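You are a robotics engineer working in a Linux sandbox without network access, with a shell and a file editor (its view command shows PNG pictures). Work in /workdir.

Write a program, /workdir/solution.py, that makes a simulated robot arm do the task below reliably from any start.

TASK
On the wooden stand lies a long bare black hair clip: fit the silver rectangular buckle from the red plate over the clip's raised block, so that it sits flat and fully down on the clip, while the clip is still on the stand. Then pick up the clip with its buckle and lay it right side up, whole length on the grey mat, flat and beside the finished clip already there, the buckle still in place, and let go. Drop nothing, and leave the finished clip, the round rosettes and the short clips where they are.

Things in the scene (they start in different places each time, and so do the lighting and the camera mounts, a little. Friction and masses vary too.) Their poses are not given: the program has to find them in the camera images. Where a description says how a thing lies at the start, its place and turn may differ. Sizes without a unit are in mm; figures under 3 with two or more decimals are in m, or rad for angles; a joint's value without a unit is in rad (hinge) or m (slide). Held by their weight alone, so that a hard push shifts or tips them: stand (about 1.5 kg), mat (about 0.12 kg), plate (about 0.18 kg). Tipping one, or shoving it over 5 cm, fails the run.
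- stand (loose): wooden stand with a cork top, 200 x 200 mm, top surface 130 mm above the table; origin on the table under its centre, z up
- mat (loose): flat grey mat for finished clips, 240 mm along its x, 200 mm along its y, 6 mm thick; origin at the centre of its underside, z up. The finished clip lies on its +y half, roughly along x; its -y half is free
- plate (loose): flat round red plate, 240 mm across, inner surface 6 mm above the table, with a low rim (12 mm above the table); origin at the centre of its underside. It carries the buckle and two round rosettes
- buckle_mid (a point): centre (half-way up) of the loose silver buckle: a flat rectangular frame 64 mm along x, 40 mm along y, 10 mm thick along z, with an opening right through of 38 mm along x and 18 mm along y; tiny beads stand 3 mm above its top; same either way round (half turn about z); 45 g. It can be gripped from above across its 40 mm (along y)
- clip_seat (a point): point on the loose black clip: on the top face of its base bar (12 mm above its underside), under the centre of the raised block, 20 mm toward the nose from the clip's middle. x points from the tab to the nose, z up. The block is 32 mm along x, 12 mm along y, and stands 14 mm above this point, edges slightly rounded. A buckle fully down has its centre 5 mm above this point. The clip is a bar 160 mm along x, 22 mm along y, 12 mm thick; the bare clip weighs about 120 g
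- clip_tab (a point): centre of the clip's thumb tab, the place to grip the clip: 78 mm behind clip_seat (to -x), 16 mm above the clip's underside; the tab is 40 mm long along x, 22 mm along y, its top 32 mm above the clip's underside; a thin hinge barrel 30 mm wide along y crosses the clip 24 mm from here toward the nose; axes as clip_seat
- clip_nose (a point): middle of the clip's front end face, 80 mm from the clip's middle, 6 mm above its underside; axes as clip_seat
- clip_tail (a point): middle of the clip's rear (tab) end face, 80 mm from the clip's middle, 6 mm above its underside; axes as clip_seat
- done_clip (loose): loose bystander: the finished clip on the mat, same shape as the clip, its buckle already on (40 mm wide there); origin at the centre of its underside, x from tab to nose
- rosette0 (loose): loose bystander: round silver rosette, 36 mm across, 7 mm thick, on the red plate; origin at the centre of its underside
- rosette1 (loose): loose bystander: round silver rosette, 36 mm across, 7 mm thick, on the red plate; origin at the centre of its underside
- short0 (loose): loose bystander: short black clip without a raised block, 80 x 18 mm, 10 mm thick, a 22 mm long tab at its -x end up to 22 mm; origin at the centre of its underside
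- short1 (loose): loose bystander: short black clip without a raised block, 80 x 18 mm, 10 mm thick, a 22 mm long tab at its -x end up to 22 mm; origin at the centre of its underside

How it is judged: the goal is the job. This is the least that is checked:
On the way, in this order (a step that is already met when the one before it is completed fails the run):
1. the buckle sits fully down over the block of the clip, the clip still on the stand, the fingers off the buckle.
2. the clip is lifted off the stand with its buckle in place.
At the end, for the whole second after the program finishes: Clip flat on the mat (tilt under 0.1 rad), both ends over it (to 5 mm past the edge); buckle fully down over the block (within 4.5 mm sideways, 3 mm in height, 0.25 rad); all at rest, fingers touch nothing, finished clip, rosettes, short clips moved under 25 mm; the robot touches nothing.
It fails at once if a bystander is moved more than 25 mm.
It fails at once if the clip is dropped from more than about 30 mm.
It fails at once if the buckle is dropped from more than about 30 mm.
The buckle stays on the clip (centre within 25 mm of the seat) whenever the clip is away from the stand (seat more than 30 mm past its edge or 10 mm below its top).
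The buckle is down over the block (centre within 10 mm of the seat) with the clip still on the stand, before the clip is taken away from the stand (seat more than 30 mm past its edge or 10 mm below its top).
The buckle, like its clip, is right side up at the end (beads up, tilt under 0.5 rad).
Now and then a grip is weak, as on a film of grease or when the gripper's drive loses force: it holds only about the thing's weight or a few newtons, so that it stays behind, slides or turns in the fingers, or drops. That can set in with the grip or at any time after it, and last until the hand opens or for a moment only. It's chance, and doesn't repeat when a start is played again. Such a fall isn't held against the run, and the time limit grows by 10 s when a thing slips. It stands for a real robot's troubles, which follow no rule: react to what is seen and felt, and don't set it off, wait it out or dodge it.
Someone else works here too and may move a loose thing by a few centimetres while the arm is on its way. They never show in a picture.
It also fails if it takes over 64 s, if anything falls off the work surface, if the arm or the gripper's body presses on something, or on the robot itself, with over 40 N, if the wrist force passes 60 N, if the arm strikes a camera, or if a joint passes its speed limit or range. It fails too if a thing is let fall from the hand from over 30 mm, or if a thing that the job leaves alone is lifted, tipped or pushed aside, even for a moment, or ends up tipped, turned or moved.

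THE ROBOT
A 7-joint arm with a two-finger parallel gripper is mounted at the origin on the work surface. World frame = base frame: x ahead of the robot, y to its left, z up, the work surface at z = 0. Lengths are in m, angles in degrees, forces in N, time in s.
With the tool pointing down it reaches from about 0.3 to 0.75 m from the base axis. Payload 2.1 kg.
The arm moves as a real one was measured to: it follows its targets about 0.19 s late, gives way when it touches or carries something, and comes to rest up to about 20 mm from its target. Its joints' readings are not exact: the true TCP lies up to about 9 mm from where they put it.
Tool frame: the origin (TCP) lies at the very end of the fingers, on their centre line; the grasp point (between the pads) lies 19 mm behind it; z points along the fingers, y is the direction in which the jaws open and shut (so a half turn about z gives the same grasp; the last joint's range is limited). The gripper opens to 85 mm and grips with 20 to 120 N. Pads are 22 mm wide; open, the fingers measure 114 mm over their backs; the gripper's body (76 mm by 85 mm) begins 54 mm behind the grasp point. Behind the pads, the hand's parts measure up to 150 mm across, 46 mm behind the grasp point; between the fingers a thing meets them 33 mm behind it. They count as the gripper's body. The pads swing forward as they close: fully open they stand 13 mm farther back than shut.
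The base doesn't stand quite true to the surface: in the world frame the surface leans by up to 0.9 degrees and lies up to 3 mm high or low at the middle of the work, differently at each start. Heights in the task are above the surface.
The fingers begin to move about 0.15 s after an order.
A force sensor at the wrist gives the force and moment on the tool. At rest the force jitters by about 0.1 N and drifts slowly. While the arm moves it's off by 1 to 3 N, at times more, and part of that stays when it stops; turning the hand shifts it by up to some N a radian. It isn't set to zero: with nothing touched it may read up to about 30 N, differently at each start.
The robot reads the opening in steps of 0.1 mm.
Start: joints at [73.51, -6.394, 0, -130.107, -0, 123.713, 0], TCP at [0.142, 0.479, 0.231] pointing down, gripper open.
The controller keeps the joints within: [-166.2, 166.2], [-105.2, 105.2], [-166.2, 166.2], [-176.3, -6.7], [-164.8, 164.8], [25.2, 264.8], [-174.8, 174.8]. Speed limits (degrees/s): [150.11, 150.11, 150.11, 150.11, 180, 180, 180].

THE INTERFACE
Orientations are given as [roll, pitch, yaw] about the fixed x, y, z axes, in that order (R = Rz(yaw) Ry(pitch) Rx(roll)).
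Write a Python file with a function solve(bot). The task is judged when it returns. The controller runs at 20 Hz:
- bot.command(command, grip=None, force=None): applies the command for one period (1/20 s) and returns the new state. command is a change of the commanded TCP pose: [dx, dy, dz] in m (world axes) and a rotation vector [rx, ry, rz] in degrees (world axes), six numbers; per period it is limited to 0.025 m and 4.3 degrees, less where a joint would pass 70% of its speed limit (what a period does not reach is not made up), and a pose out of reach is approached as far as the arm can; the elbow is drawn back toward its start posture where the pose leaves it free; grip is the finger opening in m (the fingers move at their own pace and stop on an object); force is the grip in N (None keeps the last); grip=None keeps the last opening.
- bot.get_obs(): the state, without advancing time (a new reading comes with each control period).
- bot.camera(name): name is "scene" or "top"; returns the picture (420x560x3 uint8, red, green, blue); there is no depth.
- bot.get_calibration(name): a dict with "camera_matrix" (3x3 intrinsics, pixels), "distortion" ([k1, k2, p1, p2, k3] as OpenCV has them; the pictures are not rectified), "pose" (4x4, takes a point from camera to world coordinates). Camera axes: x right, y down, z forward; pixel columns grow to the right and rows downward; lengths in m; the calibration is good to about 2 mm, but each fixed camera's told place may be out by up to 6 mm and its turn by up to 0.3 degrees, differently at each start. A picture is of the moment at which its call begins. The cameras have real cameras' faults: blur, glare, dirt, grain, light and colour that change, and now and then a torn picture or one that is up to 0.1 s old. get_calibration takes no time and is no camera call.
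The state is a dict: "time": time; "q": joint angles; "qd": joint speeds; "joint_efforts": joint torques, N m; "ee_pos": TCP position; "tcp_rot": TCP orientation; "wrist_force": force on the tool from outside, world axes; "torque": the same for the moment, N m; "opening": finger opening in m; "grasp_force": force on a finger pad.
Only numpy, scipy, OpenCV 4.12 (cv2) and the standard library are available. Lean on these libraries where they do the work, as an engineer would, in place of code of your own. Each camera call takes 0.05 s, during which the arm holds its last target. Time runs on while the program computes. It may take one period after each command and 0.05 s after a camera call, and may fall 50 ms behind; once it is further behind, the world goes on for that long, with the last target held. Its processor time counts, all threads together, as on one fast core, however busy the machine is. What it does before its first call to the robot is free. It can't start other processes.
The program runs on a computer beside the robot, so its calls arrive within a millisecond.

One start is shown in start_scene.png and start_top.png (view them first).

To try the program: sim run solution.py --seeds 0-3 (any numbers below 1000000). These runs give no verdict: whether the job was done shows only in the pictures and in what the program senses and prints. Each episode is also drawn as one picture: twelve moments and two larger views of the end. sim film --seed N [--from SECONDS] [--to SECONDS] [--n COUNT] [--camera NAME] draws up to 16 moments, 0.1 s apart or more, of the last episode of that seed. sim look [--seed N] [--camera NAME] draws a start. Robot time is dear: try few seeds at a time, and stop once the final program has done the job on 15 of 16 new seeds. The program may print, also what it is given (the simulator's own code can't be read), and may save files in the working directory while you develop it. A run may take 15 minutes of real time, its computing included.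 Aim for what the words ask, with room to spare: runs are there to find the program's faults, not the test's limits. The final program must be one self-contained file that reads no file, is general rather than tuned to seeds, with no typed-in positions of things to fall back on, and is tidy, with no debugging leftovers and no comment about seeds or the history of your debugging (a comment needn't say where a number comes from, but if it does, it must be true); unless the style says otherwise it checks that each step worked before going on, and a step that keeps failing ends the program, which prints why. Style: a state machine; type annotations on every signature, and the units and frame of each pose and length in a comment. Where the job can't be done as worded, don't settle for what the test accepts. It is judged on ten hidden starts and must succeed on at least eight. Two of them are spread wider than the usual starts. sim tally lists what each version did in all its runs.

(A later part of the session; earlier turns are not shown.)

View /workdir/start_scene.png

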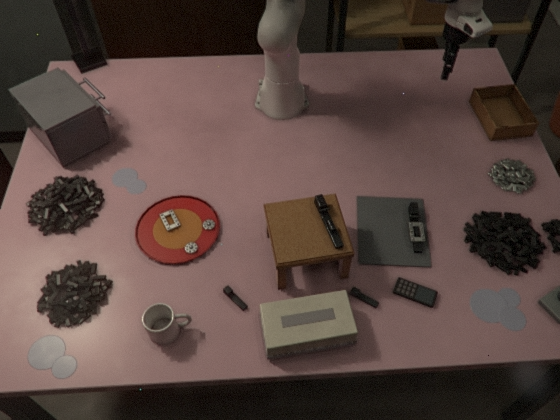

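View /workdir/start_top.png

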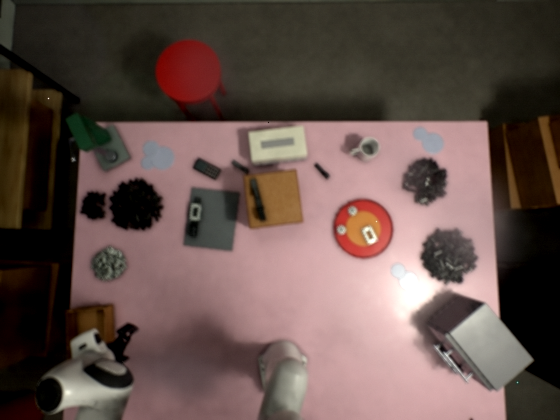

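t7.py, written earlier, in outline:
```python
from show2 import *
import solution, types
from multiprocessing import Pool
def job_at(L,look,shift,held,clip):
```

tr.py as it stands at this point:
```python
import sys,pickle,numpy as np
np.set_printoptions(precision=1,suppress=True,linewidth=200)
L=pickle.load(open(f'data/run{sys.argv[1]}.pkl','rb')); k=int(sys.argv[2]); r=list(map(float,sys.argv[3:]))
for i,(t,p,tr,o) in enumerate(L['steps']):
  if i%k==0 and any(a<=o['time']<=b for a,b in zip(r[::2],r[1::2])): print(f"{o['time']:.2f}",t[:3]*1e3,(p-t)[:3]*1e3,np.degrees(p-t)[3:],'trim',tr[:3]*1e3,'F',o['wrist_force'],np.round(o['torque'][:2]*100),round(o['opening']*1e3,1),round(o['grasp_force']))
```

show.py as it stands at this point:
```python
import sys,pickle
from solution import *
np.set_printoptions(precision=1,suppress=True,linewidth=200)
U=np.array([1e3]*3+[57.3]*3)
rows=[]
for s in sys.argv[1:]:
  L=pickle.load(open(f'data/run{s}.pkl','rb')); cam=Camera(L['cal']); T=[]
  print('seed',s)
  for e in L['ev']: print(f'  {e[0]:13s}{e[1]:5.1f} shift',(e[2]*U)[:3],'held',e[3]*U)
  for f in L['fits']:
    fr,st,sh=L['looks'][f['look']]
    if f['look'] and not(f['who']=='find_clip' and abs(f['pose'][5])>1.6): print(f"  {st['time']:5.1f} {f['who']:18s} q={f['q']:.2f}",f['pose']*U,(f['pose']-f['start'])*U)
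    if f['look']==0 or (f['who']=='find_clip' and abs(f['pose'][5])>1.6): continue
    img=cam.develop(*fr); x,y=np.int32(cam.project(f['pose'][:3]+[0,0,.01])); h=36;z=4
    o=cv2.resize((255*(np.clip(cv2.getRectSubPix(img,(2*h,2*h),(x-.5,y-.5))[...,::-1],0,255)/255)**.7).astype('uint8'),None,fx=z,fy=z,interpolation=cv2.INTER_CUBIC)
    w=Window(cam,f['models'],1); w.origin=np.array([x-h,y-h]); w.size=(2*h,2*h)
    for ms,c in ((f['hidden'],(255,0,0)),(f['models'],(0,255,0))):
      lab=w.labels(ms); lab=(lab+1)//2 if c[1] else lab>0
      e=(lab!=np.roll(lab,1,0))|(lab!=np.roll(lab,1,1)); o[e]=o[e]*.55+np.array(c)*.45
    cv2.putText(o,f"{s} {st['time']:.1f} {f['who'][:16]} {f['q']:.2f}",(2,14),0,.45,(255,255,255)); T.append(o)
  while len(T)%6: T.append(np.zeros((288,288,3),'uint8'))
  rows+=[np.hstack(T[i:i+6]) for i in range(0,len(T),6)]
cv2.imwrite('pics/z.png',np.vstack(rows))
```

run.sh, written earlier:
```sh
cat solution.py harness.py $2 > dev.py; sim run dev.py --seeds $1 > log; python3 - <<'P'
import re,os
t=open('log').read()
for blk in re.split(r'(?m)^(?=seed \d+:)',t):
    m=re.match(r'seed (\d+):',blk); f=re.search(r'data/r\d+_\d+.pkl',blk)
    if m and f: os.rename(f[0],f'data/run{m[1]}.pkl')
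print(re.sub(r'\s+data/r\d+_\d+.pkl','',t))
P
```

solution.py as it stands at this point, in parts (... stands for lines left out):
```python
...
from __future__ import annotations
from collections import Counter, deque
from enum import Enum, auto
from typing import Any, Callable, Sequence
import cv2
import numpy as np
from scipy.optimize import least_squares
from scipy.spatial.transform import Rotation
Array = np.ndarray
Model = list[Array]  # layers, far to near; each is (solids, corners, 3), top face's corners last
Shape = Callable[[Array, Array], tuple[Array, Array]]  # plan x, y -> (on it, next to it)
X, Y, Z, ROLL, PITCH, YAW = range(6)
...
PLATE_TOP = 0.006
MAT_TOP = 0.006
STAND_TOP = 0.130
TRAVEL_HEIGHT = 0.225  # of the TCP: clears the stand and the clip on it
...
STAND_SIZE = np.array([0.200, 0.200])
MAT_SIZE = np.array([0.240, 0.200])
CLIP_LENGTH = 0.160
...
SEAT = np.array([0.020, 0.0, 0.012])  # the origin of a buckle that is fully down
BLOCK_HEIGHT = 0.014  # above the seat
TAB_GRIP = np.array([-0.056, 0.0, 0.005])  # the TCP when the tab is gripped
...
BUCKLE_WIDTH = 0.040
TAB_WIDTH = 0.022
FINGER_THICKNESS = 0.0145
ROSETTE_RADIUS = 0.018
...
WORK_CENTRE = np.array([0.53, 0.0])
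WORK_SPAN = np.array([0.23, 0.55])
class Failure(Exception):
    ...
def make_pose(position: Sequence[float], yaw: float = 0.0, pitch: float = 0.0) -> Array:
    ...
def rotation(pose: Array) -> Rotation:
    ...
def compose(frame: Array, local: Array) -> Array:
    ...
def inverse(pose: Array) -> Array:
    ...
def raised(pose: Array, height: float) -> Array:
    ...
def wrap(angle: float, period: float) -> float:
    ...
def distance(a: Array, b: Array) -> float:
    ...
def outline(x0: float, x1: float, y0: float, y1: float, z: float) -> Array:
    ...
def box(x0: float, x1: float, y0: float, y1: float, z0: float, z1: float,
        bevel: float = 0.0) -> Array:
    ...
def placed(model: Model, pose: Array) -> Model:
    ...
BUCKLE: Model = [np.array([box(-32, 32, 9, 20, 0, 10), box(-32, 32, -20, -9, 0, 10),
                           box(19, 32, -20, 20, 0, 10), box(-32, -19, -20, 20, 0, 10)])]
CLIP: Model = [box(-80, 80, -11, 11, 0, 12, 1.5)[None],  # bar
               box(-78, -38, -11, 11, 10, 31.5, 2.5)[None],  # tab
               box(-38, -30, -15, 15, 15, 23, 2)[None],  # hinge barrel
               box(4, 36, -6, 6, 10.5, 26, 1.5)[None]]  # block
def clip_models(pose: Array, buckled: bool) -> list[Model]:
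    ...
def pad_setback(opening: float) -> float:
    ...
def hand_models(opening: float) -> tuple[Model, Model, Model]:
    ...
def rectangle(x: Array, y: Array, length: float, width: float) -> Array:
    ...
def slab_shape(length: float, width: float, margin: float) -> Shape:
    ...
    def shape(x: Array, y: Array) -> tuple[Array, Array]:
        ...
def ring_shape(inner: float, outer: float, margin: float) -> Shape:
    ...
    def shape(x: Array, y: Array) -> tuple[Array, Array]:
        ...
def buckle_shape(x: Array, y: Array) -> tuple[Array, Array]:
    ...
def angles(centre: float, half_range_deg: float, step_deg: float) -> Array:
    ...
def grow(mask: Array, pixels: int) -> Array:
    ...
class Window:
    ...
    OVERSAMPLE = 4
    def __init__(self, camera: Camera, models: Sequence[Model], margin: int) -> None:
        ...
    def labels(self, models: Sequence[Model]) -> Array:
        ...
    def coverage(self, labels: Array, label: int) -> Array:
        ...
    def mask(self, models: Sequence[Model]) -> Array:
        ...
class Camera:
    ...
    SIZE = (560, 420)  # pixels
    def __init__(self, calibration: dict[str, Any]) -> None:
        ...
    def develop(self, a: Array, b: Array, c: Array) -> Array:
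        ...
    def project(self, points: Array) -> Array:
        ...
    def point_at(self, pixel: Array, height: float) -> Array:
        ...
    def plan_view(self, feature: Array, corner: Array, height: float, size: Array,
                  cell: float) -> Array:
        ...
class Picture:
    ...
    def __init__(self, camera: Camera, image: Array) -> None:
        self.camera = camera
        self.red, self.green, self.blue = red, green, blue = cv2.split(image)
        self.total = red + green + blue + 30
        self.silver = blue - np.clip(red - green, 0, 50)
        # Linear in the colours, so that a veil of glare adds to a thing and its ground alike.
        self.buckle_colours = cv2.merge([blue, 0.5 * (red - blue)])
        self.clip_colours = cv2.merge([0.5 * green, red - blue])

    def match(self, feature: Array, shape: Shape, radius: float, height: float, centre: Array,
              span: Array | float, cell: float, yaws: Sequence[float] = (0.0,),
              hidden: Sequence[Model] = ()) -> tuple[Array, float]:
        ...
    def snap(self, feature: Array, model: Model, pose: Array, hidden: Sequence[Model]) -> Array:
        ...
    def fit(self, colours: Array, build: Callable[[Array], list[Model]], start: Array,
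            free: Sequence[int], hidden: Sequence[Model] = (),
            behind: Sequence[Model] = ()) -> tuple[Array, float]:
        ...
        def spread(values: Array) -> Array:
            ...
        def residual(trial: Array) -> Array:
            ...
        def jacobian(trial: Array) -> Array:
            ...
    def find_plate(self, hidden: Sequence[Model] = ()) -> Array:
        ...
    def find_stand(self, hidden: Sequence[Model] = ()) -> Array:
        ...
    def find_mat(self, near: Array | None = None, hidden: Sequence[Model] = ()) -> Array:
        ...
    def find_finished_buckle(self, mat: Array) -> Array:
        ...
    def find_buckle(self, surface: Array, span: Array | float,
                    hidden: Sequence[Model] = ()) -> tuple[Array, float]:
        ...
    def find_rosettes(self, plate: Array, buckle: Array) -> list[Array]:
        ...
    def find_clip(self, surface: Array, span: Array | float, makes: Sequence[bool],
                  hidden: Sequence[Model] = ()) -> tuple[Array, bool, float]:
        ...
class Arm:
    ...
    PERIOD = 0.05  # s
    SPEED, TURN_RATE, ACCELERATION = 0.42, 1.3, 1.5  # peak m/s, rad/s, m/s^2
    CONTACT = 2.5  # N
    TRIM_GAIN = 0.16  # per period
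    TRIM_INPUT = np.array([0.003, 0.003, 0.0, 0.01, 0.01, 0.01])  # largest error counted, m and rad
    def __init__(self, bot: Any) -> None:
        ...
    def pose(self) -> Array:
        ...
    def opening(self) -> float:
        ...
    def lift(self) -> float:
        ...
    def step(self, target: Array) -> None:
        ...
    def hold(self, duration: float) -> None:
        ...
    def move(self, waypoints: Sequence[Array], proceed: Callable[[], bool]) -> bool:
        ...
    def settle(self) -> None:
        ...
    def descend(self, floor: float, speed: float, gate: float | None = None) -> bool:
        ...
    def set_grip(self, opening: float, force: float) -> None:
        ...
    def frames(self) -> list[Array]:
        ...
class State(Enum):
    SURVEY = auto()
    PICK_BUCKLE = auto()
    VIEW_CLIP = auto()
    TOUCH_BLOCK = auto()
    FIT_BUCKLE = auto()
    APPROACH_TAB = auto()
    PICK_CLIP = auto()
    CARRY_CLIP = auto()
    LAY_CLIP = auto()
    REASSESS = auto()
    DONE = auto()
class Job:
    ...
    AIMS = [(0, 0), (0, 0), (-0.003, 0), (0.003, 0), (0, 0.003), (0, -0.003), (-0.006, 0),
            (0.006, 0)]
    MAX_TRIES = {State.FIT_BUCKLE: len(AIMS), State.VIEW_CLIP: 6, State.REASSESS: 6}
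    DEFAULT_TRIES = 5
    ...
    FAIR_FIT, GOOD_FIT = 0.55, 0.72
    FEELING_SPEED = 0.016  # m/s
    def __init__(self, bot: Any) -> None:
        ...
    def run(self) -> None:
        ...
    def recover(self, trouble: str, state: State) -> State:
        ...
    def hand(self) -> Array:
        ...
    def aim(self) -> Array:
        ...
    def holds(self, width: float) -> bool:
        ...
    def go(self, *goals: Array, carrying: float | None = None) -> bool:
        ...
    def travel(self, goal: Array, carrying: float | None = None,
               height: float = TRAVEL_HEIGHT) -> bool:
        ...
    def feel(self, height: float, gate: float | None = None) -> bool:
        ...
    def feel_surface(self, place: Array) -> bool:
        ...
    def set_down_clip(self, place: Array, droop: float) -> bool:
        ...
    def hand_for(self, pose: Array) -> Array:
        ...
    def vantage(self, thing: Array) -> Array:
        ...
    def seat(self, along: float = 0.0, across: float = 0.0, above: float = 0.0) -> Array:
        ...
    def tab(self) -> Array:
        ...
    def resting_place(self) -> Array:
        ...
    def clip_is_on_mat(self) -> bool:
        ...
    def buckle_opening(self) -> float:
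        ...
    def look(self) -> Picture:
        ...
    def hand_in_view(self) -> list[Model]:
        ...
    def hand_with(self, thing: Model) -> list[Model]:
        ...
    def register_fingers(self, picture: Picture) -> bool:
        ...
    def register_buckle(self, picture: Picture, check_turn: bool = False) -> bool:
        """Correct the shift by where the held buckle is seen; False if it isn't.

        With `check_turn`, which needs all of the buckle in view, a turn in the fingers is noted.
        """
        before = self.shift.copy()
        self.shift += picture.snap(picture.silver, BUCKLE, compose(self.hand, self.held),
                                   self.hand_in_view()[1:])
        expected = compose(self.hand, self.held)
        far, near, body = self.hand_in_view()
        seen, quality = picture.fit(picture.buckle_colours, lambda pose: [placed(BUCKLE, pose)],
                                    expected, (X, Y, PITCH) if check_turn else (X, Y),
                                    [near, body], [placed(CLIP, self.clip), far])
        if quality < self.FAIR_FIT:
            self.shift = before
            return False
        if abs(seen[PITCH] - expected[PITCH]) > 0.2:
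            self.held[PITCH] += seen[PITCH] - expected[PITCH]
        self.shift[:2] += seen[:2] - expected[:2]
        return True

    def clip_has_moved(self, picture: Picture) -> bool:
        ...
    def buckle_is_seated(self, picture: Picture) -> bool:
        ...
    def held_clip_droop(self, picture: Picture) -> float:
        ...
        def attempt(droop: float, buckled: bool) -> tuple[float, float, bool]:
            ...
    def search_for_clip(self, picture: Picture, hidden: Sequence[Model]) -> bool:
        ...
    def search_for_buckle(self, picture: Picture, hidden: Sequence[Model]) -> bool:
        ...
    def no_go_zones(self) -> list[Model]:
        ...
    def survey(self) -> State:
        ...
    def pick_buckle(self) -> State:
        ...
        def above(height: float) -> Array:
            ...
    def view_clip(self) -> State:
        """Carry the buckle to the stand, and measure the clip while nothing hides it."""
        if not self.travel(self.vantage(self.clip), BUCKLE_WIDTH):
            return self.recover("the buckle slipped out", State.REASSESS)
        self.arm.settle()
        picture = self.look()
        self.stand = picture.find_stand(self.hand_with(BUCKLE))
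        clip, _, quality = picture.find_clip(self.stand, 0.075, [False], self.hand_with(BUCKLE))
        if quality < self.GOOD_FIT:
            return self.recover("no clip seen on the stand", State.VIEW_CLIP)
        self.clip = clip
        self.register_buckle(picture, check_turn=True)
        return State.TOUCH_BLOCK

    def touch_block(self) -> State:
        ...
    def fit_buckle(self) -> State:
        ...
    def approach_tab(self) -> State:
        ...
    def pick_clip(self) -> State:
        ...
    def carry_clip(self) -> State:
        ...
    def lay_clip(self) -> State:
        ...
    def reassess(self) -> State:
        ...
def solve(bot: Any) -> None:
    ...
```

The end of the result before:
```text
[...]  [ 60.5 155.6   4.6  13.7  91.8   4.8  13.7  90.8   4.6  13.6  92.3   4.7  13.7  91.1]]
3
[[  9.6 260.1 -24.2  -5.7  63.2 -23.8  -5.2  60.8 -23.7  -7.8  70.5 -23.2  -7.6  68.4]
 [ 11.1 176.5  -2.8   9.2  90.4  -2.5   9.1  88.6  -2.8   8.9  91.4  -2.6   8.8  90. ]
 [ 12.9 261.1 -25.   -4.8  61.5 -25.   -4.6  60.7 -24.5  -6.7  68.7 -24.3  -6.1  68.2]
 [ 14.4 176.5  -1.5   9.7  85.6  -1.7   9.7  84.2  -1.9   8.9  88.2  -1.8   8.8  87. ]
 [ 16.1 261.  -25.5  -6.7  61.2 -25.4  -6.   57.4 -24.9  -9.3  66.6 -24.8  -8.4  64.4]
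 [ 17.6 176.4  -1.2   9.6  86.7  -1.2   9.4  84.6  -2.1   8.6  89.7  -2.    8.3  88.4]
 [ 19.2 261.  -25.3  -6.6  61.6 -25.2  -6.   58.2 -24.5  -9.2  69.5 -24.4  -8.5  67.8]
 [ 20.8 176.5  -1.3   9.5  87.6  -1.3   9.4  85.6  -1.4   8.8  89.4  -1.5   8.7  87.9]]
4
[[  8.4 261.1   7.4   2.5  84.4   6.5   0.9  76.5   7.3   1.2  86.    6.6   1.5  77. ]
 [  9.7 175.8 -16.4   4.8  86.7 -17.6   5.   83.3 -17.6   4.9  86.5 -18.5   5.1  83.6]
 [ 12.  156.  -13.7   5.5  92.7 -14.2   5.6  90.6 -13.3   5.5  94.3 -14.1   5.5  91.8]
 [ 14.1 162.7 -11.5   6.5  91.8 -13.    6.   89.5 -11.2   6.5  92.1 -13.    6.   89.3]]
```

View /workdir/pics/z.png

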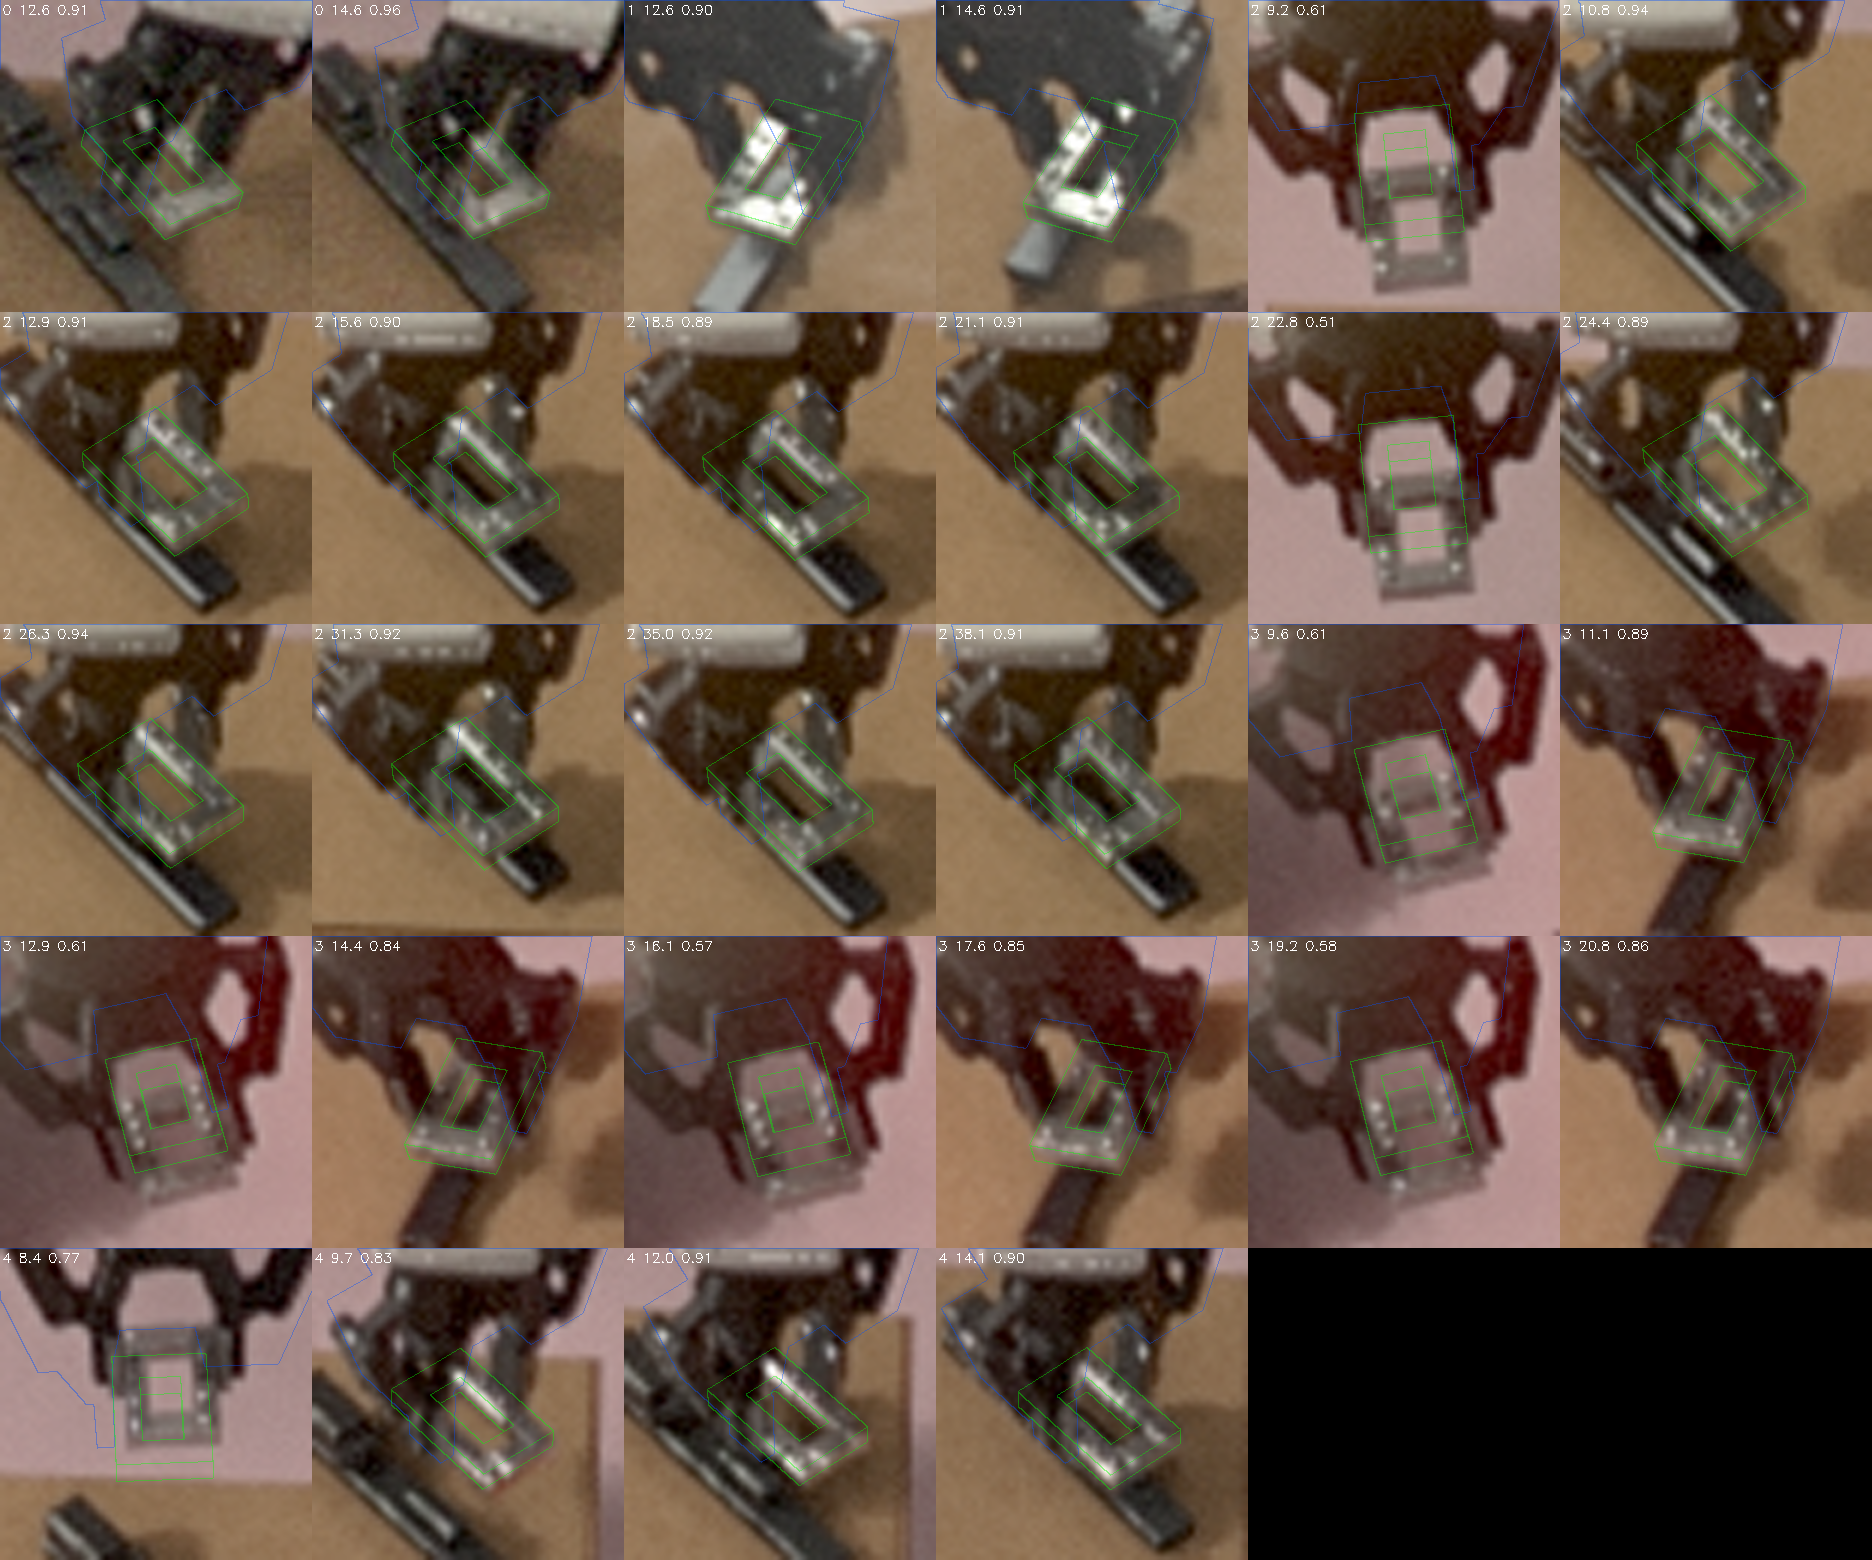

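```bash
cd /workdir; cat > t8.py <<'E'
from t7 import *
L=pickle.load(open('data/run2.pkl','rb')); T=[]
e0=[e for e in L['ev'] if e[0]=='view_clip'][0]; e1=[e for e in L['ev'] if e[0]=='fit_buckle'][0]
for i,(fr,st,sh) in enumerate(L['looks']):
    if min(abs(st['time']-np.array([9.2,10.8,12.9,15.6,31.3,38.1])))>.1: continue
    j,p=job_at(L,i,np.array([.007,.014,e1[2][2],0,0,0]),e0[3],e1[4])
    b=compose(j.hand,j.held); print(st['time'],compose(inverse(j.clip),b)*[1e3,1e3,1e3,57,57,57])
    T.append(tile(j.camera,fr,dict(pose=j.seat(),models=[placed(CLIP,j.clip),placed(BUCKLE,b)],hidden=[]),f"{st['time']:.1f}",30,4,2.5))
sheet(T,3)
E
python3 t8.py; python3 tr.py 2 2 11.5 15.7
```

View /workdir/pics/z.png

```text
9.2417 [-23.6  23.9 135.6   0.8  -0.3 -32.6]
10.7583 [31.8 10.2 50.8  1.2  1.4  0.1]
12.8583 [26.2  9.4 26.   0.1 -0.4  0.1]
15.6167 [20.3  0.9 25.4 -0.1 -0.1  0.3]
31.2667 [29.9 -4.1 25.7  0.1  0.   0.1]
38.075 [21.8 -2.3 25.5  0.3  0.1  0.1]
11.51 [ 549.5 -100.4  167.7] [-0.   1.4  3.1] [1.2 1.1 0. ] trim [1.  0.4 0. ] F [-0.2 -2.5 -9.8] [13.  5.] 38.4 54
11.61 [ 549.5 -100.4  166.1] [0.2 1.1 2.9] [ 1.1  0.9 -0. ] trim [1. 0. 0.] F [-0.4 -2.2 -9.9] [14.  5.] 38.4 54
11.71 [ 549.5 -100.4  164.5] [0.2 0.7 2.8] [ 0.9  0.7 -0. ] trim [ 1.  -0.3  0. ] F [-0.2 -2.5 -9.6] [14.  7.] 38.4 54
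11.81 [ 549.5 -100.4  162.9] [0.3 0.3 2.6] [ 0.8  0.5 -0. ] trim [ 0.9 -0.5  0. ] F [ 0.  -2.7 -9.4] [14.  6.] 38.4 54
11.91 [ 549.5 -100.4  161.3] [ 0.4 -0.1  2.5] [ 0.6  0.3 -0. ] trim [ 0.8 -0.5  0. ] F [-0.1 -2.4 -9.6] [13.  5.] 38.4 54
12.01 [ 549.5 -100.4  159.7] [ 0.4 -0.2  2.3] [ 0.4  0.1 -0. ] trim [ 0.6 -0.5  0. ] F [-0.2 -2.6 -9.5] [16.  7.] 38.4 54
12.11 [ 549.5 -100.4  158.1] [ 0.3 -0.1  2.2] [ 0.3 -0.  -0. ] trim [ 0.5 -0.5  0. ] F [ -0.3  -2.4 -10.1] [14.  7.] 38.4 54
12.21 [ 549.5 -100.4  156.5] [0.1 0.3 2.2] [ 0.2 -0.2 -0. ] trim [ 0.4 -0.5  0. ] F [ 0.  -2.7 -9.9] [14.  6.] 38.4 54
12.31 [ 549.5 -100.4  154.9] [-0.2  0.7  2.4] [ 0.2 -0.3  0. ] trim [ 0.4 -0.6  0. ] F [-0.  -2.6 -9.9] [14. 10.] 38.4 54
12.41 [ 549.5 -100.4  153.3] [-0.6  1.2  2.7] [ 0.2 -0.3  0. ] trim [ 0.5 -0.9  0. ] F [-0.4 -2.4 -9.7] [13.  8.] 38.4 54
12.51 [ 549.5 -100.4  151.7] [-0.8  1.4  3.1] [ 0.2 -0.3  0. ] trim [ 0.7 -1.3  0. ] F [-0.1 -2.7 -9.8] [15.  9.] 38.4 54
12.61 [ 549.5 -100.4  150.9] [-0.3  1.3  3.7] [ 0.1 -0.4  0. ] trim [ 0.8 -1.5  0. ] F [-0.8 -2.6 -7.6] [14. 23.] 38.4 54
12.71 [ 549.5 -100.4  154.6] [-0.2  1.2 -0. ] [ 0.1 -0.4  0.1] trim [ 0.8 -1.5  0. ] F [-0.6 -2.6 -7.5] [15. 19.] 38.4 54
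13.02 [ 549.5 -100.4  160.3] [-0.2  1.3 -5.8] [ 0.1 -0.4  0.1] trim [ 0.8 -1.5  0. ] F [-0.9 -2.5 -6.9] [16. 24.] 38.4 54
13.12 [ 549.5 -100.4  170.5] [ -0.2   1.2 -15.8] [ 0.  -0.4  0.2] trim [ 0.8 -1.5  0. ] F [-0.4 -2.5 -9.5] [15.  9.] 38.4 54
13.22 [ 549.7 -103.5  174.6] [  0.3   4.1 -18.5] [-0.1 -0.5  0.2] trim [ 0.8 -1.5  0. ] F [ -0.5  -2.6 -10.5] [16. 12.] 38.4 54
13.32 [ 550.3 -109.5  174.6] [  2.    8.9 -14.5] [-0.4 -0.8  0.2] trim [ 0.8 -1.5  0. ] F [ 0.1 -1.7 -9.8] [18. 10.] 38.4 54
13.42 [ 550.3 -109.7  174.6] [  3.8   5.8 -10.3] [-0.8 -1.1  0. ] trim [ 0.8 -1.5  0. ] F [-0.3 -2.5 -9.5] [17.  9.] 38.4 54
13.52 [ 550.3 -109.7  174.6] [ 4.3  1.6 -8.3] [-1.  -1.3 -0.1] trim [ 0.8 -1.5  0. ] F [-0.3 -2.7 -9.4] [11. 11.] 38.4 54
13.62 [ 550.3 -109.7  173. ] [ 4.1 -0.6 -6.4] [-1.  -1.3 -0.2] trim [ 0.8 -1.5  0. ] F [-0.1 -2.9 -9.8] [12. 12.] 38.4 54
13.72 [ 550.3 -109.7  171.4] [ 4.1 -0.9 -4.8] [-1.  -1.3 -0.2] trim [ 0.8 -1.5  0. ] F [-0.1 -2.6 -9.9] [14. 13.] 38.4 54
13.82 [ 550.3 -109.7  169.8] [ 4.2 -0.2 -3.3] [-1.  -1.3 -0.2] trim [ 0.8 -1.5  0. ] F [ 0.  -2.5 -9.8] [14. 12.] 38.4 54
13.92 [ 550.3 -109.7  168.2] [ 4.3  0.6 -1.7] [-0.9 -1.3 -0.1] trim [ 0.8 -1.5  0. ] F [ 0.1 -2.3 -9.8] [16. 11.] 38.4 54
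14.02 [ 550.3 -109.7  166.6] [ 4.4  0.8 -0.1] [-0.9 -1.3 -0.1] trim [ 0.8 -1.5  0. ] F [-0.2 -2.5 -9.9] [16. 12.] 38.4 54
14.12 [ 550.3 -109.7  165. ] [4.3 0.8 1.2] [-0.9 -1.3 -0.1] trim [ 0.8 -1.5  0. ] F [-0.1 -2.4 -9.9] [16. 11.] 38.4 54
14.22 [ 550.3 -109.7  163.4] [4.  0.7 1.9] [-0.8 -1.3 -0.1] trim [ 0.8 -1.5  0. ] F [-0.2 -2.4 -9.9] [16. 13.] 38.4 54
14.32 [ 550.3 -109.7  161.8] [3.6 0.6 2.2] [-0.7 -1.2 -0.1] trim [ 0.8 -1.5  0. ] F [-0.  -2.1 -9.7] [14. 11.] 38.4 54
14.42 [ 550.3 -109.7  160.2] [3.1 0.7 2.2] [-0.6 -1.1 -0.1] trim [-0.1 -1.7  0. ] F [ 0.  -2.4 -9.8] [15. 11.] 38.4 54
14.52 [ 550.3 -109.7  159.3] [2.6 0.7 1.4] [-0.5 -0.9 -0.1] trim [-1.1 -1.9  0. ] F [ -0.3  -2.5 -10. ] [14. 12.] 38.4 54
14.62 [ 550.3 -109.7  159. ] [2.  0.5 0.1] [-0.4 -0.8 -0.1] trim [-1.8 -2.1  0. ] F [-0.3 -2.1 -9.7] [15. 11.] 38.4 54
14.72 [ 550.3 -109.7  158.7] [ 1.6  0.2 -0.8] [-0.3 -0.7 -0.1] trim [-2.4 -2.3  0. ] F [  0.   -2.4 -10. ] [14. 12.] 38.4 54
14.82 [ 550.3 -109.7  158.4] [ 1.3 -0.1 -1.2] [-0.3 -0.6 -0. ] trim [-2.9 -2.3  0. ] F [ -0.4  -2.5 -10. ] [14. 11.] 38.4 54
14.92 [ 550.3 -109.7  158.1] [ 1.1 -0.5 -1.4] [-0.3 -0.5  0. ] trim [-3.3 -2.2  0. ] F [-0.5 -2.5 -9.9] [14. 10.] 38.4 54
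15.02 [ 550.3 -109.7  157.8] [ 0.9 -0.5 -1.4] [-0.3 -0.5  0.1] trim [-3.6 -2.1  0. ] F [-0.4 -2.5 -9.8] [14.  8.] 38.4 54
15.12 [ 550.3 -109.7  156.2] [ 0.3 -0.3 -0.3] [-0.2 -0.3  0.2] trim [-3.9 -1.9  0. ] F [-0.7 -2.3 -9.6] [17. 10.] 38.4 54
15.22 [ 550.3 -109.7  154.6] [-0.3 -0.   0.7] [-0.2 -0.2  0.2] trim [-3.9 -1.9  0. ] F [-0.3 -2.3 -9.8] [16. 10.] 38.4 54
15.32 [ 550.3 -109.7  153. ] [-0.7  0.2  1.2] [-0.1 -0.1  0.3] trim [-3.8 -1.9  0. ] F [ 0.  -2.4 -7.3] [12.  2.] 38.4 54
15.42 [ 550.3 -109.7  153. ] [-0.7  0.2  1. ] [-0.1 -0.1  0.3] trim [-3.8 -1.9  0. ] F [ 0.3 -2.4 -6.8] [10. -2.] 38.4 54
```

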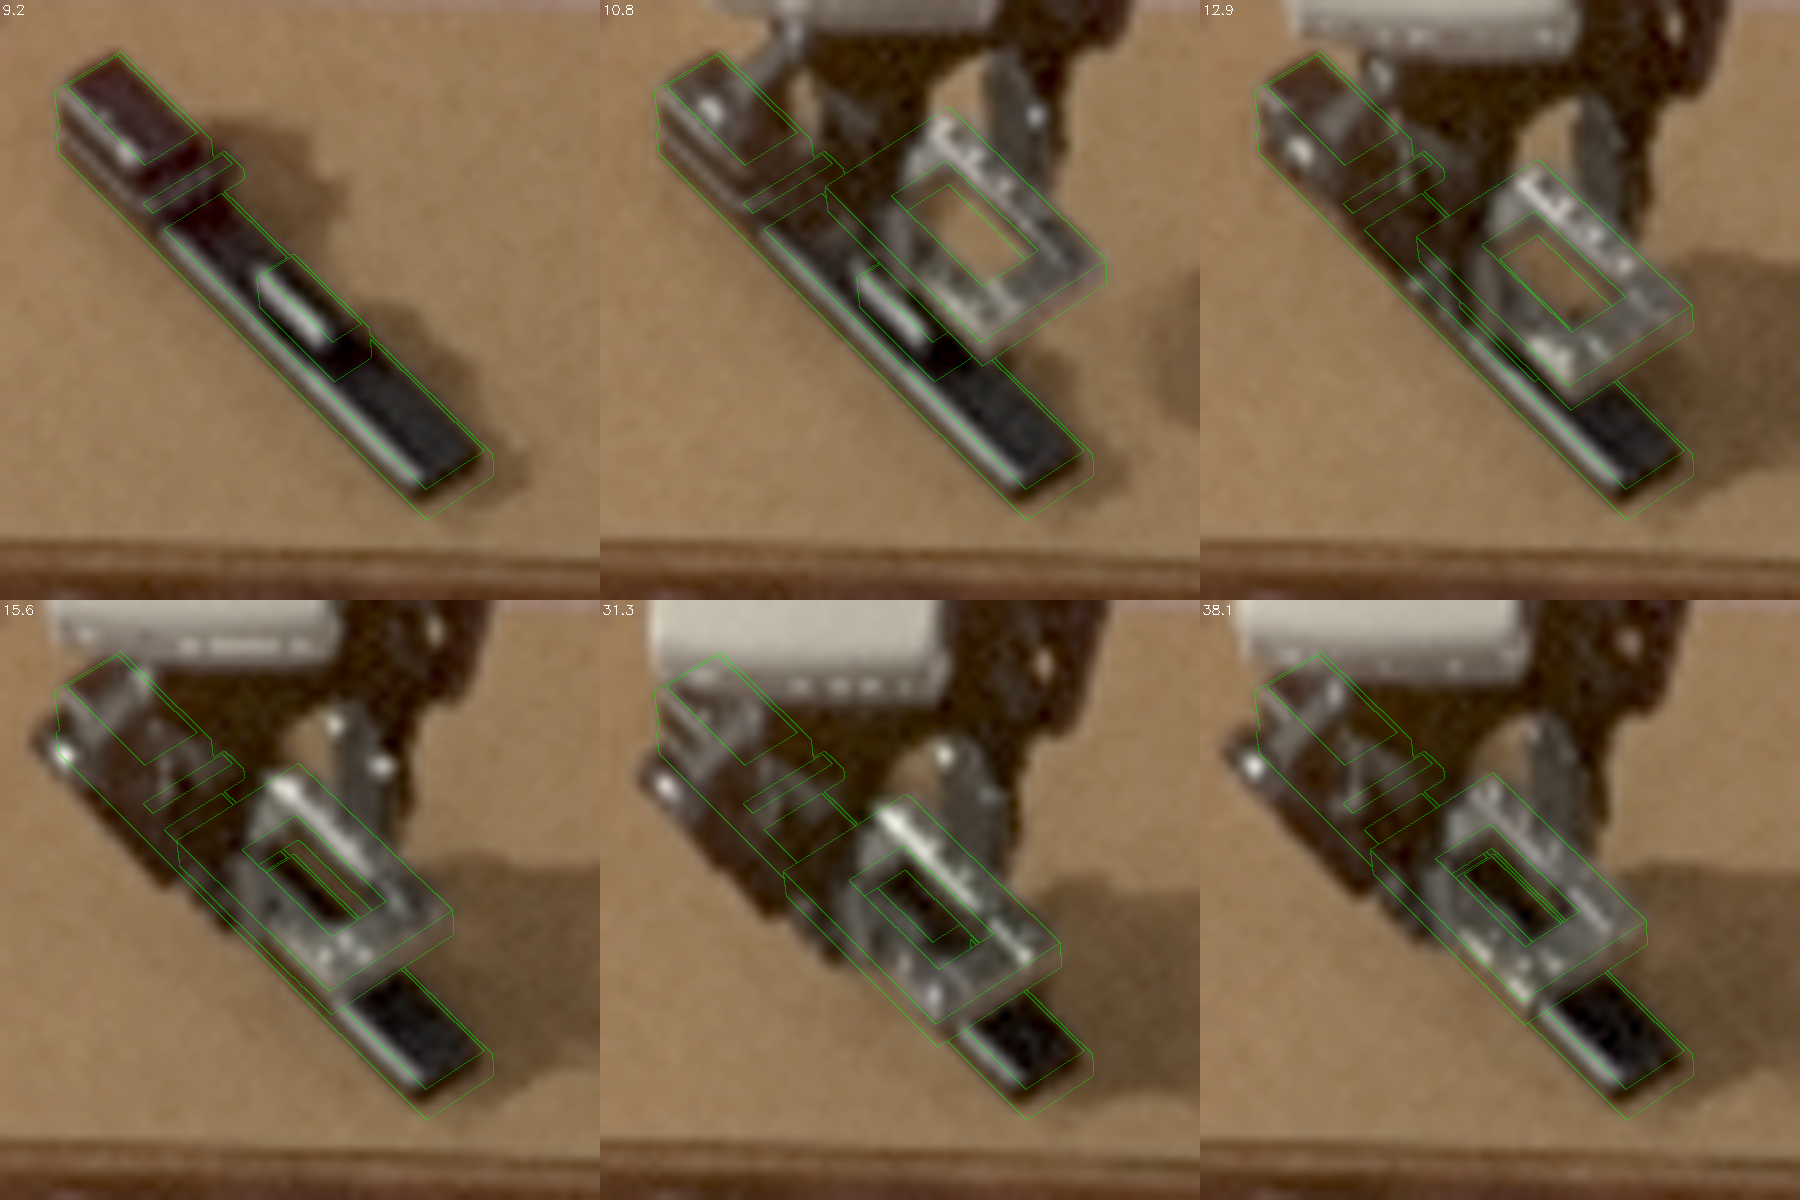

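```bash
cd /workdir; cat > t9.py <<'E'
from t7 import *
L=pickle.load(open('data/run2.pkl','rb')); T=[]
e0=[e for e in L['ev'] if e[0]=='view_clip'][0]; e1=[e for e in L['ev'] if e[0]=='fit_buckle'][0]
S=L['steps']; t=np.array([x[3]['time'] for x in S]); F=np.array([[*x[3]['wrist_force'],*x[3]['torque']] for x in S])
for i,(fr,st,sh) in enumerate(L['looks']):
    j,p=job_at(L,i,np.array([.007,.014,e1[2][2],0,0,0]),e0[3],e1[4])
    b=compose(j.hand,j.held)
    if abs(b[2]-.156)>.003: continue
    k=np.searchsorted(t,st['time'])-1
    d=F[k-2:k+1].mean(0)-F[k-20:k-8].mean(0)
    R=rotation(j.clip).inv(); f=R.apply(d[:3]); m=R.apply(d[3:])
    print(round(st['time'],1),compose(inverse(j.clip),b)[:3]*1e3-[20,0,26],f,m*100,'contact',np.array([-(m[1]+.24*f[0])/f[2],(m[0]-.24*f[1])/f[2]])*1e3)
E
python3 t9.py; python3 tr.py 2 2 4.6 6.6;  sim film --seed 2 --from 5 --to 16 --n 4
```

```text
12.9 [ 6.2  9.4 -0. ] [-0.5  0.3  2.1] [ 8.4 10.1 -0.4] contact [4.4 9.1]
15.6 [ 0.3  0.9 -0.6] [ 0.4 -0.2  3.1] [-8.2 -6.3 -0.1] contact [-11.4  -8.9]
18.5 [-1.2  1.3 -0.6] [-0.   0.2  2.3] [4.9 8.9 0.1] contact [-33.7   0.2]
21.1 [-3.9  1.7 -0.7] [ 0.2 -0.1  3.5] [-7.4 -7.  -0.4] contact [  5.3 -11.9]
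26.3 [-0.7 13.2 -0.4] [-0.4  0.1  3.1] [ 7.9 17.1 -1. ] contact [-25.9  20. ]
31.3 [ 9.9 -4.1 -0.3] [ 0.4 -0.6  2.5] [-13.   -6.9   0.7] contact [-11.3  10.1]
35.0 [ 0.   2.7 -0.3] [-0.5  0.4  3.1] [ 7.3 13.6 -0.6] contact [-1.5 -4.4]
38.1 [ 1.8 -2.3 -0.5] [ 0.3 -0.4  3.6] [-4.7 -9.4 -0.3] contact [ 4.2 16.9]
42.0 [-6.5  0.6 -1.3] [-0.6  0.3  2.6] [7.  5.1 0.3] contact [33.7  0.5]
47.2 [-0.9 13.3 -0.4] [-0.2  0.4  3.1] [ 9.1 10.5 -1.4] contact [-21.   -4.8]
52.2 [ 1.  12.  -0.3] [-0.3  0.3  2.7] [ 5.3 13.3 -0.7] contact [-26.9  -6.5]
57.3 [27.8  1.6  0. ] [-0.2  0.3  2.8] [11.2 11.7 -1.5] contact [-24.4  17. ]
60.5 [ 3.2  1.7 -0.3] [-0.5  0.6  3.3] [14.  14.9 -1.9] contact [-5.8  1.9]
4.69 [482.7 330.7  13.6] [-0.4 -0.2  4.4] [-0.4 -0.2 -0.1] trim [1.2 4.3 0. ] F [-0.4 -2.6 -8.8] [ 18. -17.] 68.0 0
4.79 [482.7 330.7  12. ] [-0.   0.4  4.8] [-0.2 -0.1 -0.2] trim [1.4 4.3 0. ] F [-0.1 -2.3 -9.2] [ 17. -18.] 68.0 0
4.89 [482.7 330.7  10.4] [0.3 0.6 4.6] [-0.1 -0.  -0.2] trim [1.3 4.1 0. ] F [-0.2 -2.7 -9.2] [ 19. -18.] 68.0 0
4.99 [482.7 330.7   8.8] [0.5 0.7 4.3] [ 0.   0.1 -0.3] trim [1.2 3.9 0. ] F [-0.6 -2.5 -9.6] [ 18. -18.] 68.0 0
5.09 [482.7 330.7   7.2] [0.5 0.7 4.1] [ 0.1  0.1 -0.2] trim [1.  3.7 0. ] F [-0.3 -2.6 -9.6] [ 17. -19.] 68.0 0
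5.19 [482.7 330.7   5.6] [0.4 0.7 4. ] [ 0.1  0.2 -0.2] trim [0.9 3.5 0. ] F [-0.3 -2.5 -9.4] [ 18. -18.] 68.0 0
5.29 [482.7 330.7   4. ] [0.2 0.7 4. ] [ 0.1  0.2 -0.2] trim [0.8 3.2 0. ] F [-0.5 -2.3 -9.3] [ 16. -18.] 68.0 0
5.39 [482.7 330.7   2.4] [-0.1  0.8  4.1] [ 0.1  0.3 -0.2] trim [0.8 3.  0. ] F [-0.7 -2.2 -9.3] [ 17. -17.] 68.0 0
5.49 [482.7 330.7   0.8] [-0.4  0.9  4.1] [ 0.1  0.3 -0.2] trim [0.8 2.7 0. ] F [-0.6 -2.3 -9.1] [ 18. -18.] 68.0 0
5.59 [482.7 330.7  -0.8] [-0.6  0.9  4.2] [ 0.1  0.3 -0.2] trim [1.  2.4 0. ] F [-0.7 -2.1 -9.2] [ 15. -18.] 68.0 0
5.69 [482.7 330.7  -1.6] [-0.3  1.2  4.7] [ 0.2  0.3 -0.2] trim [1.  2.3 0. ] F [-1.3 -3.1 -6.1] [1. 1.] 68.0 2
5.79 [482.7 330.7   3.1] [-0.3  1.2 -0. ] [ 0.2  0.3 -0.2] trim [1.  2.3 0. ] F [-1.4 -3.2 -6.1] [2. 0.] 68.0 2
5.89 [482.7 330.7  12.2] [-0.2  1.2 -9.1] [ 0.2  0.3 -0.2] trim [1.  2.3 0. ] F [-1.4 -3.2 -6.6] [9. 0.] 68.0 1
5.99 [482.7 330.7  12.2] [ 0.1  1.4 -8.3] [ 0.3  0.3 -0.1] trim [1.  2.3 0. ] F [-0.6 -2.5 -9.2] [ 14. -16.] 68.0 0
6.09 [482.7 330.7  12.2] [ 1.7  2.7 -6.1] [ 0.6  0.2 -0. ] trim [1.  2.3 0. ] F [-0.  -1.8 -8.5] [ 28. -32.] 55.0 0
6.19 [482.7 330.7  12.2] [ 2.8  3.5 -3.7] [0.8 0.2 0. ] trim [1.  2.3 0. ] F [-1.1 -3.  -5.1] [ 2. -4.] 39.9 7
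6.29 [482.7 330.7  12.2] [ 3.4  3.7 -2.5] [0.9 0.1 0.1] trim [1.  2.3 0. ] F [ -0.3  -2.6 -10.1] [ 14. -14.] 38.4 54
6.39 [482.7 330.7  19.2] [ 3.4  3.5 -9.6] [0.9 0.2 0.1] trim [1.  2.3 0. ] F [-0.1 -2.6 -9.9] [ 17. -18.] 38.4 54
6.49 [482.7 330.7  37.9] [  3.5   3.5 -28.2] [0.9 0.2 0.1] trim [1.  2.3 0. ] F [ -0.5  -2.8 -10.3] [ 13. -13.] 38.4 54
6.59 [482.7 330.7  65.2] [  4.8   4.2 -51.8] [1.1 0.1 0.2] trim [1.  2.3 0. ] F [ -0.4  -2.7 -11.4] [ 15. -17.] 38.4 54
picture: /workdir/pics/part_0_2.png
```

```bash
cd /workdir; sim film --seed 2 --from 15.5 --to 15.6 --n 1; cat > t10.py <<'E'
from t7 import *
L=pickle.load(open('data/run2.pkl','rb')); T=[]
e0=[e for e in L['ev'] if e[0]=='view_clip'][0]; e1=[e for e in L['ev'] if e[0]=='fit_buckle'][0]
for i,(fr,st,sh) in enumerate(L['looks']):
    if min(abs(st['time']-np.array([3.6,9.2,55.5,57.3,42.0])))>.1: continue
    j,p=job_at(L,i,np.array([.007,.014,e1[2][2],0,0,0]),e0[3],e1[4])
    b=compose(j.hand,j.held)
    if i==1: b=[f for f in L['fits'] if f['who']=='find_buckle'][0]['pose']
    T.append(tile(j.camera,fr,dict(pose=b,models=[placed(BUCKLE,b)],hidden=[]),f"{st['time']:.1f}",16,4,3))
    T.append(tile(j.camera,fr,dict(pose=b,models=[placed(BUCKLE,raised(b,1))],hidden=[]),f"{st['time']:.1f}",16,4,3) if 0 else cv2.resize((255*(np.clip(cv2.getRectSubPix(j.camera.develop(*fr),(32,32),tuple(np.int32(j.camera.project(b[:3]+[0,0,.01]))-.5))[...,::-1],0,255)/255)**.7).astype('uint8'),None,fx=12,fy=12,interpolation=cv2.INTER_NEAREST))
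sheet(T[0::2]+T[1::2],5)
E
python3 t10.py
```

View /workdir/pics/z.png

```text
picture: /workdir/pics/part_1_2.png
```

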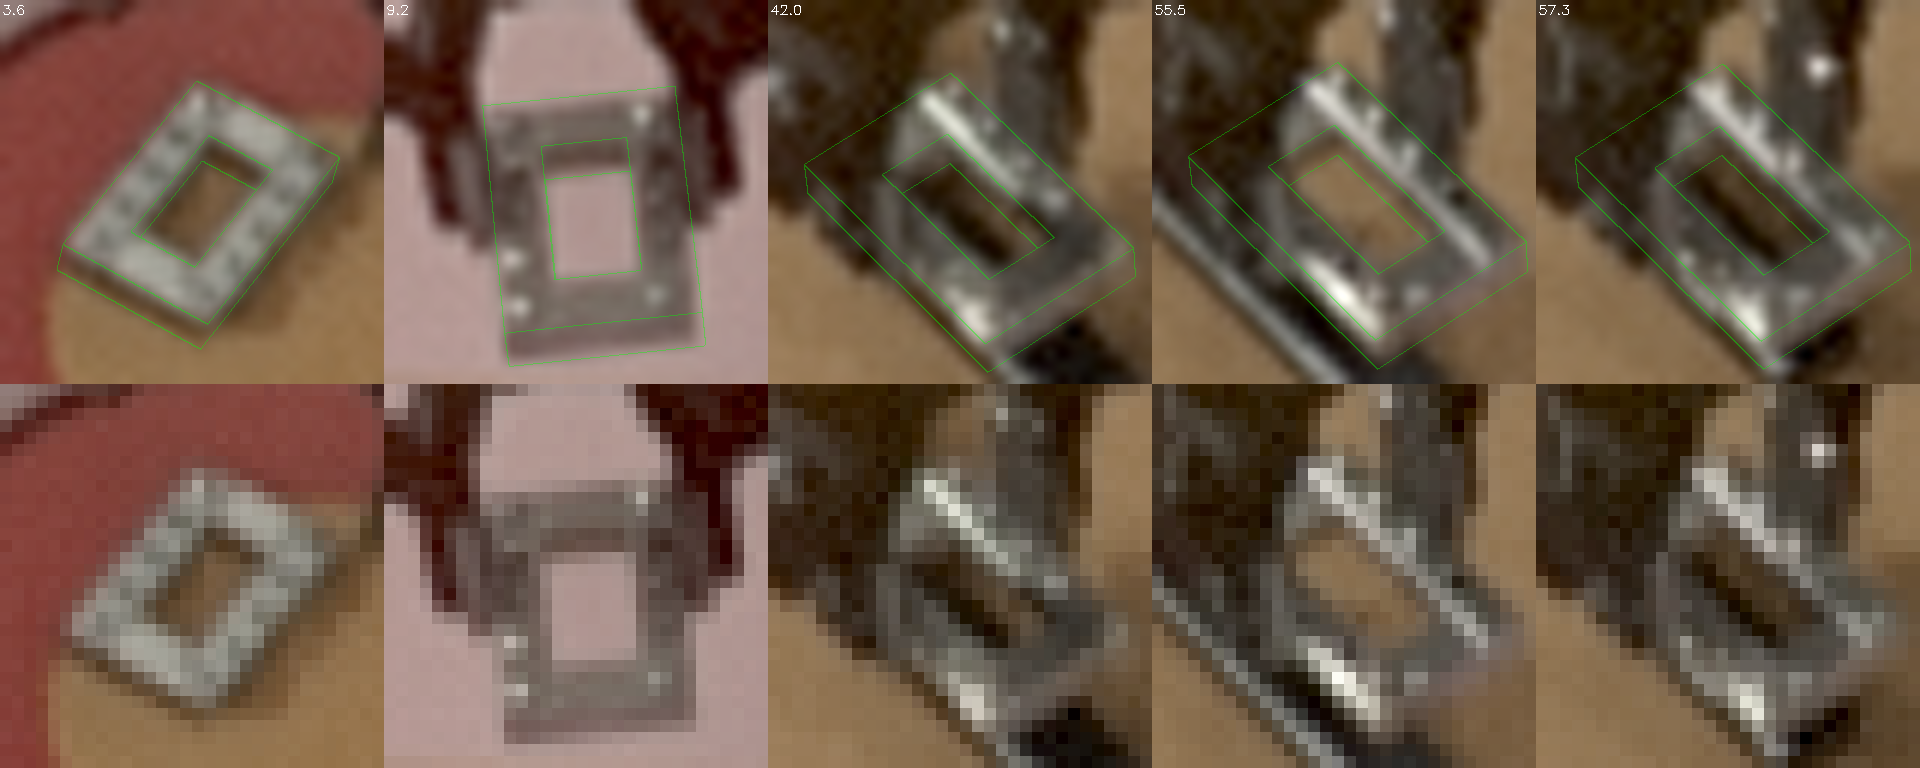

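```bash
cd /workdir; python3 - <<'E'
s=open('solution.py').read()
s=s.replace('''        self.silver = blue - np.clip(red - green, 0, 50)
        # Linear in the colours, so that a veil of glare adds to a thing and its ground alike.
        self.buckle_colours = cv2.merge([blue, 0.5 * (red - blue)])
''','''        self.silver = blue - np.clip(red - green, 0, 50)
        # The buckle glints and is patchy with shade, but is always greyer than cork or plate.
        self.warmth = 300 * (red - blue) / (red + blue + 40)
        self.buckle_colours = cv2.merge([self.warmth, 0.3 * blue])
        # Linear in the colours, as a veil of glare would tint the hue of a black thing.
''')
s=s.replace("picture.snap(picture.silver, BUCKLE, compose(self.hand, self.held),\n                                   self.hand_in_view()[1:])","picture.snap(0.5 * picture.blue - picture.warmth, BUCKLE,\n                                   compose(self.hand, self.held), self.hand_in_view()[1:])")
s=s.replace("        self.register_buckle(picture, check_turn=True)\n","")
open('solution.py','w').write(s)
E
cat > exp2.py <<'E'
def _probe(self):
    def pr(a,c,floor=0.0):
        goal=self.hand_for(self.seat(a/1e3,c/1e3))
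        self.go(raised(self.aim,goal[Z]+.036-self.aim[Z]),raised(goal,.036)); self.arm.hold(.15)
        t=self.feel(goal[Z],gate=goal[Z]+BLOCK_HEIGHT)
        print((a,c),t,np.round(compose(inverse(self.clip),compose(self.hand,self.held))[:3]*1e3-[20,0,0],1)); self.look()
    for a,c in ((0,45),(0,0),(-3,-3.5),(6,-4),(-7,5),(45,0)): pr(a,c)
    return State.DONE
Job.fit_buckle=_probe
E
bash run.sh 2 exp2.py; python3 show.py 2
```

```text
seed 2: ran (34.31 s, 0.36 s of it while the program computed)
  peaks (forces smoothed over 0.04 s; joint_speed as a share of its limit): {'wrist_N': 5.45, 'joint_speed': 0.47}
  printed:
    (0, 45) True [-0.5 45.1 -0.1]
    (0, 0) True [-0.7  0.1 25.2]
    (-3, -3.5) True [-3.2 -3.4 11.7]
    (6, -4) True [ 5.7 -3.5 25.6]
    (-7, 5) True [-7.8  5.5 25.5]
    (45, 0) True [45.6  0.4 25.9]
    Done: the clip lies on the mat with its buckle on.
    survey@0.0 pick_buckle@0.1 view_clip@6.3 touch_block@9.3
seed 2 drawn, picture: /workdir/pics/film_21_2.png
1 run

seed 2
  survey         0.0 shift [0. 0. 0.] held [0. 0. 0. 0. 0. 0.]
  pick_buckle    0.1 shift [0. 0. 0.] held [0. 0. 0. 0. 0. 0.]
  view_clip      6.3 shift [-5.8 10.2 -4.2] held [3.  0.  0.5 0.  0.  0. ]
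  touch_block    9.3 shift [-5.8 10.2 -4.2] held [3.  0.  0.5 0.  0.  0. ]
    3.6 register_fingers   q=0.82 [469.7 346.5  46.8  -1.3  -0.9 -40.5] [1.  0.1 0.  0.  0.  0. ]
    3.6 find_buckle        q=0.97 [479.8 338.3   6.    0.    0.  -41.6] [-0.1  0.3  0.   0.   0.  -4.1]
    9.3 find_clip          q=0.89 [ 543.1 -106.5  130.     0.     0.    36.2] [-2.9  2.5  0.   0.   0.   1.2]
   10.7 register_buckle    q=0.95 [560.1 -78.4 175.7   1.2   1.4  36.3] [ 3.  -0.1  0.   0.   0.   0. ]
   10.7 clip_has_moved     q=0.91 [ 541.9 -106.6  130.     0.     0.    36.2] [-1.1 -0.2  0.   0.   0.   0. ]
   12.5 register_buckle    q=0.87 [555.7 -85.2 155.9  -0.   -0.5  36.1] [ 2.7 -0.5  0.   0.   0.   0. ]
   12.5 clip_has_moved     q=0.86 [ 543.1 -106.5  130.     0.     0.    36.2] [0. 0. 0. 0. 0. 0.]
```

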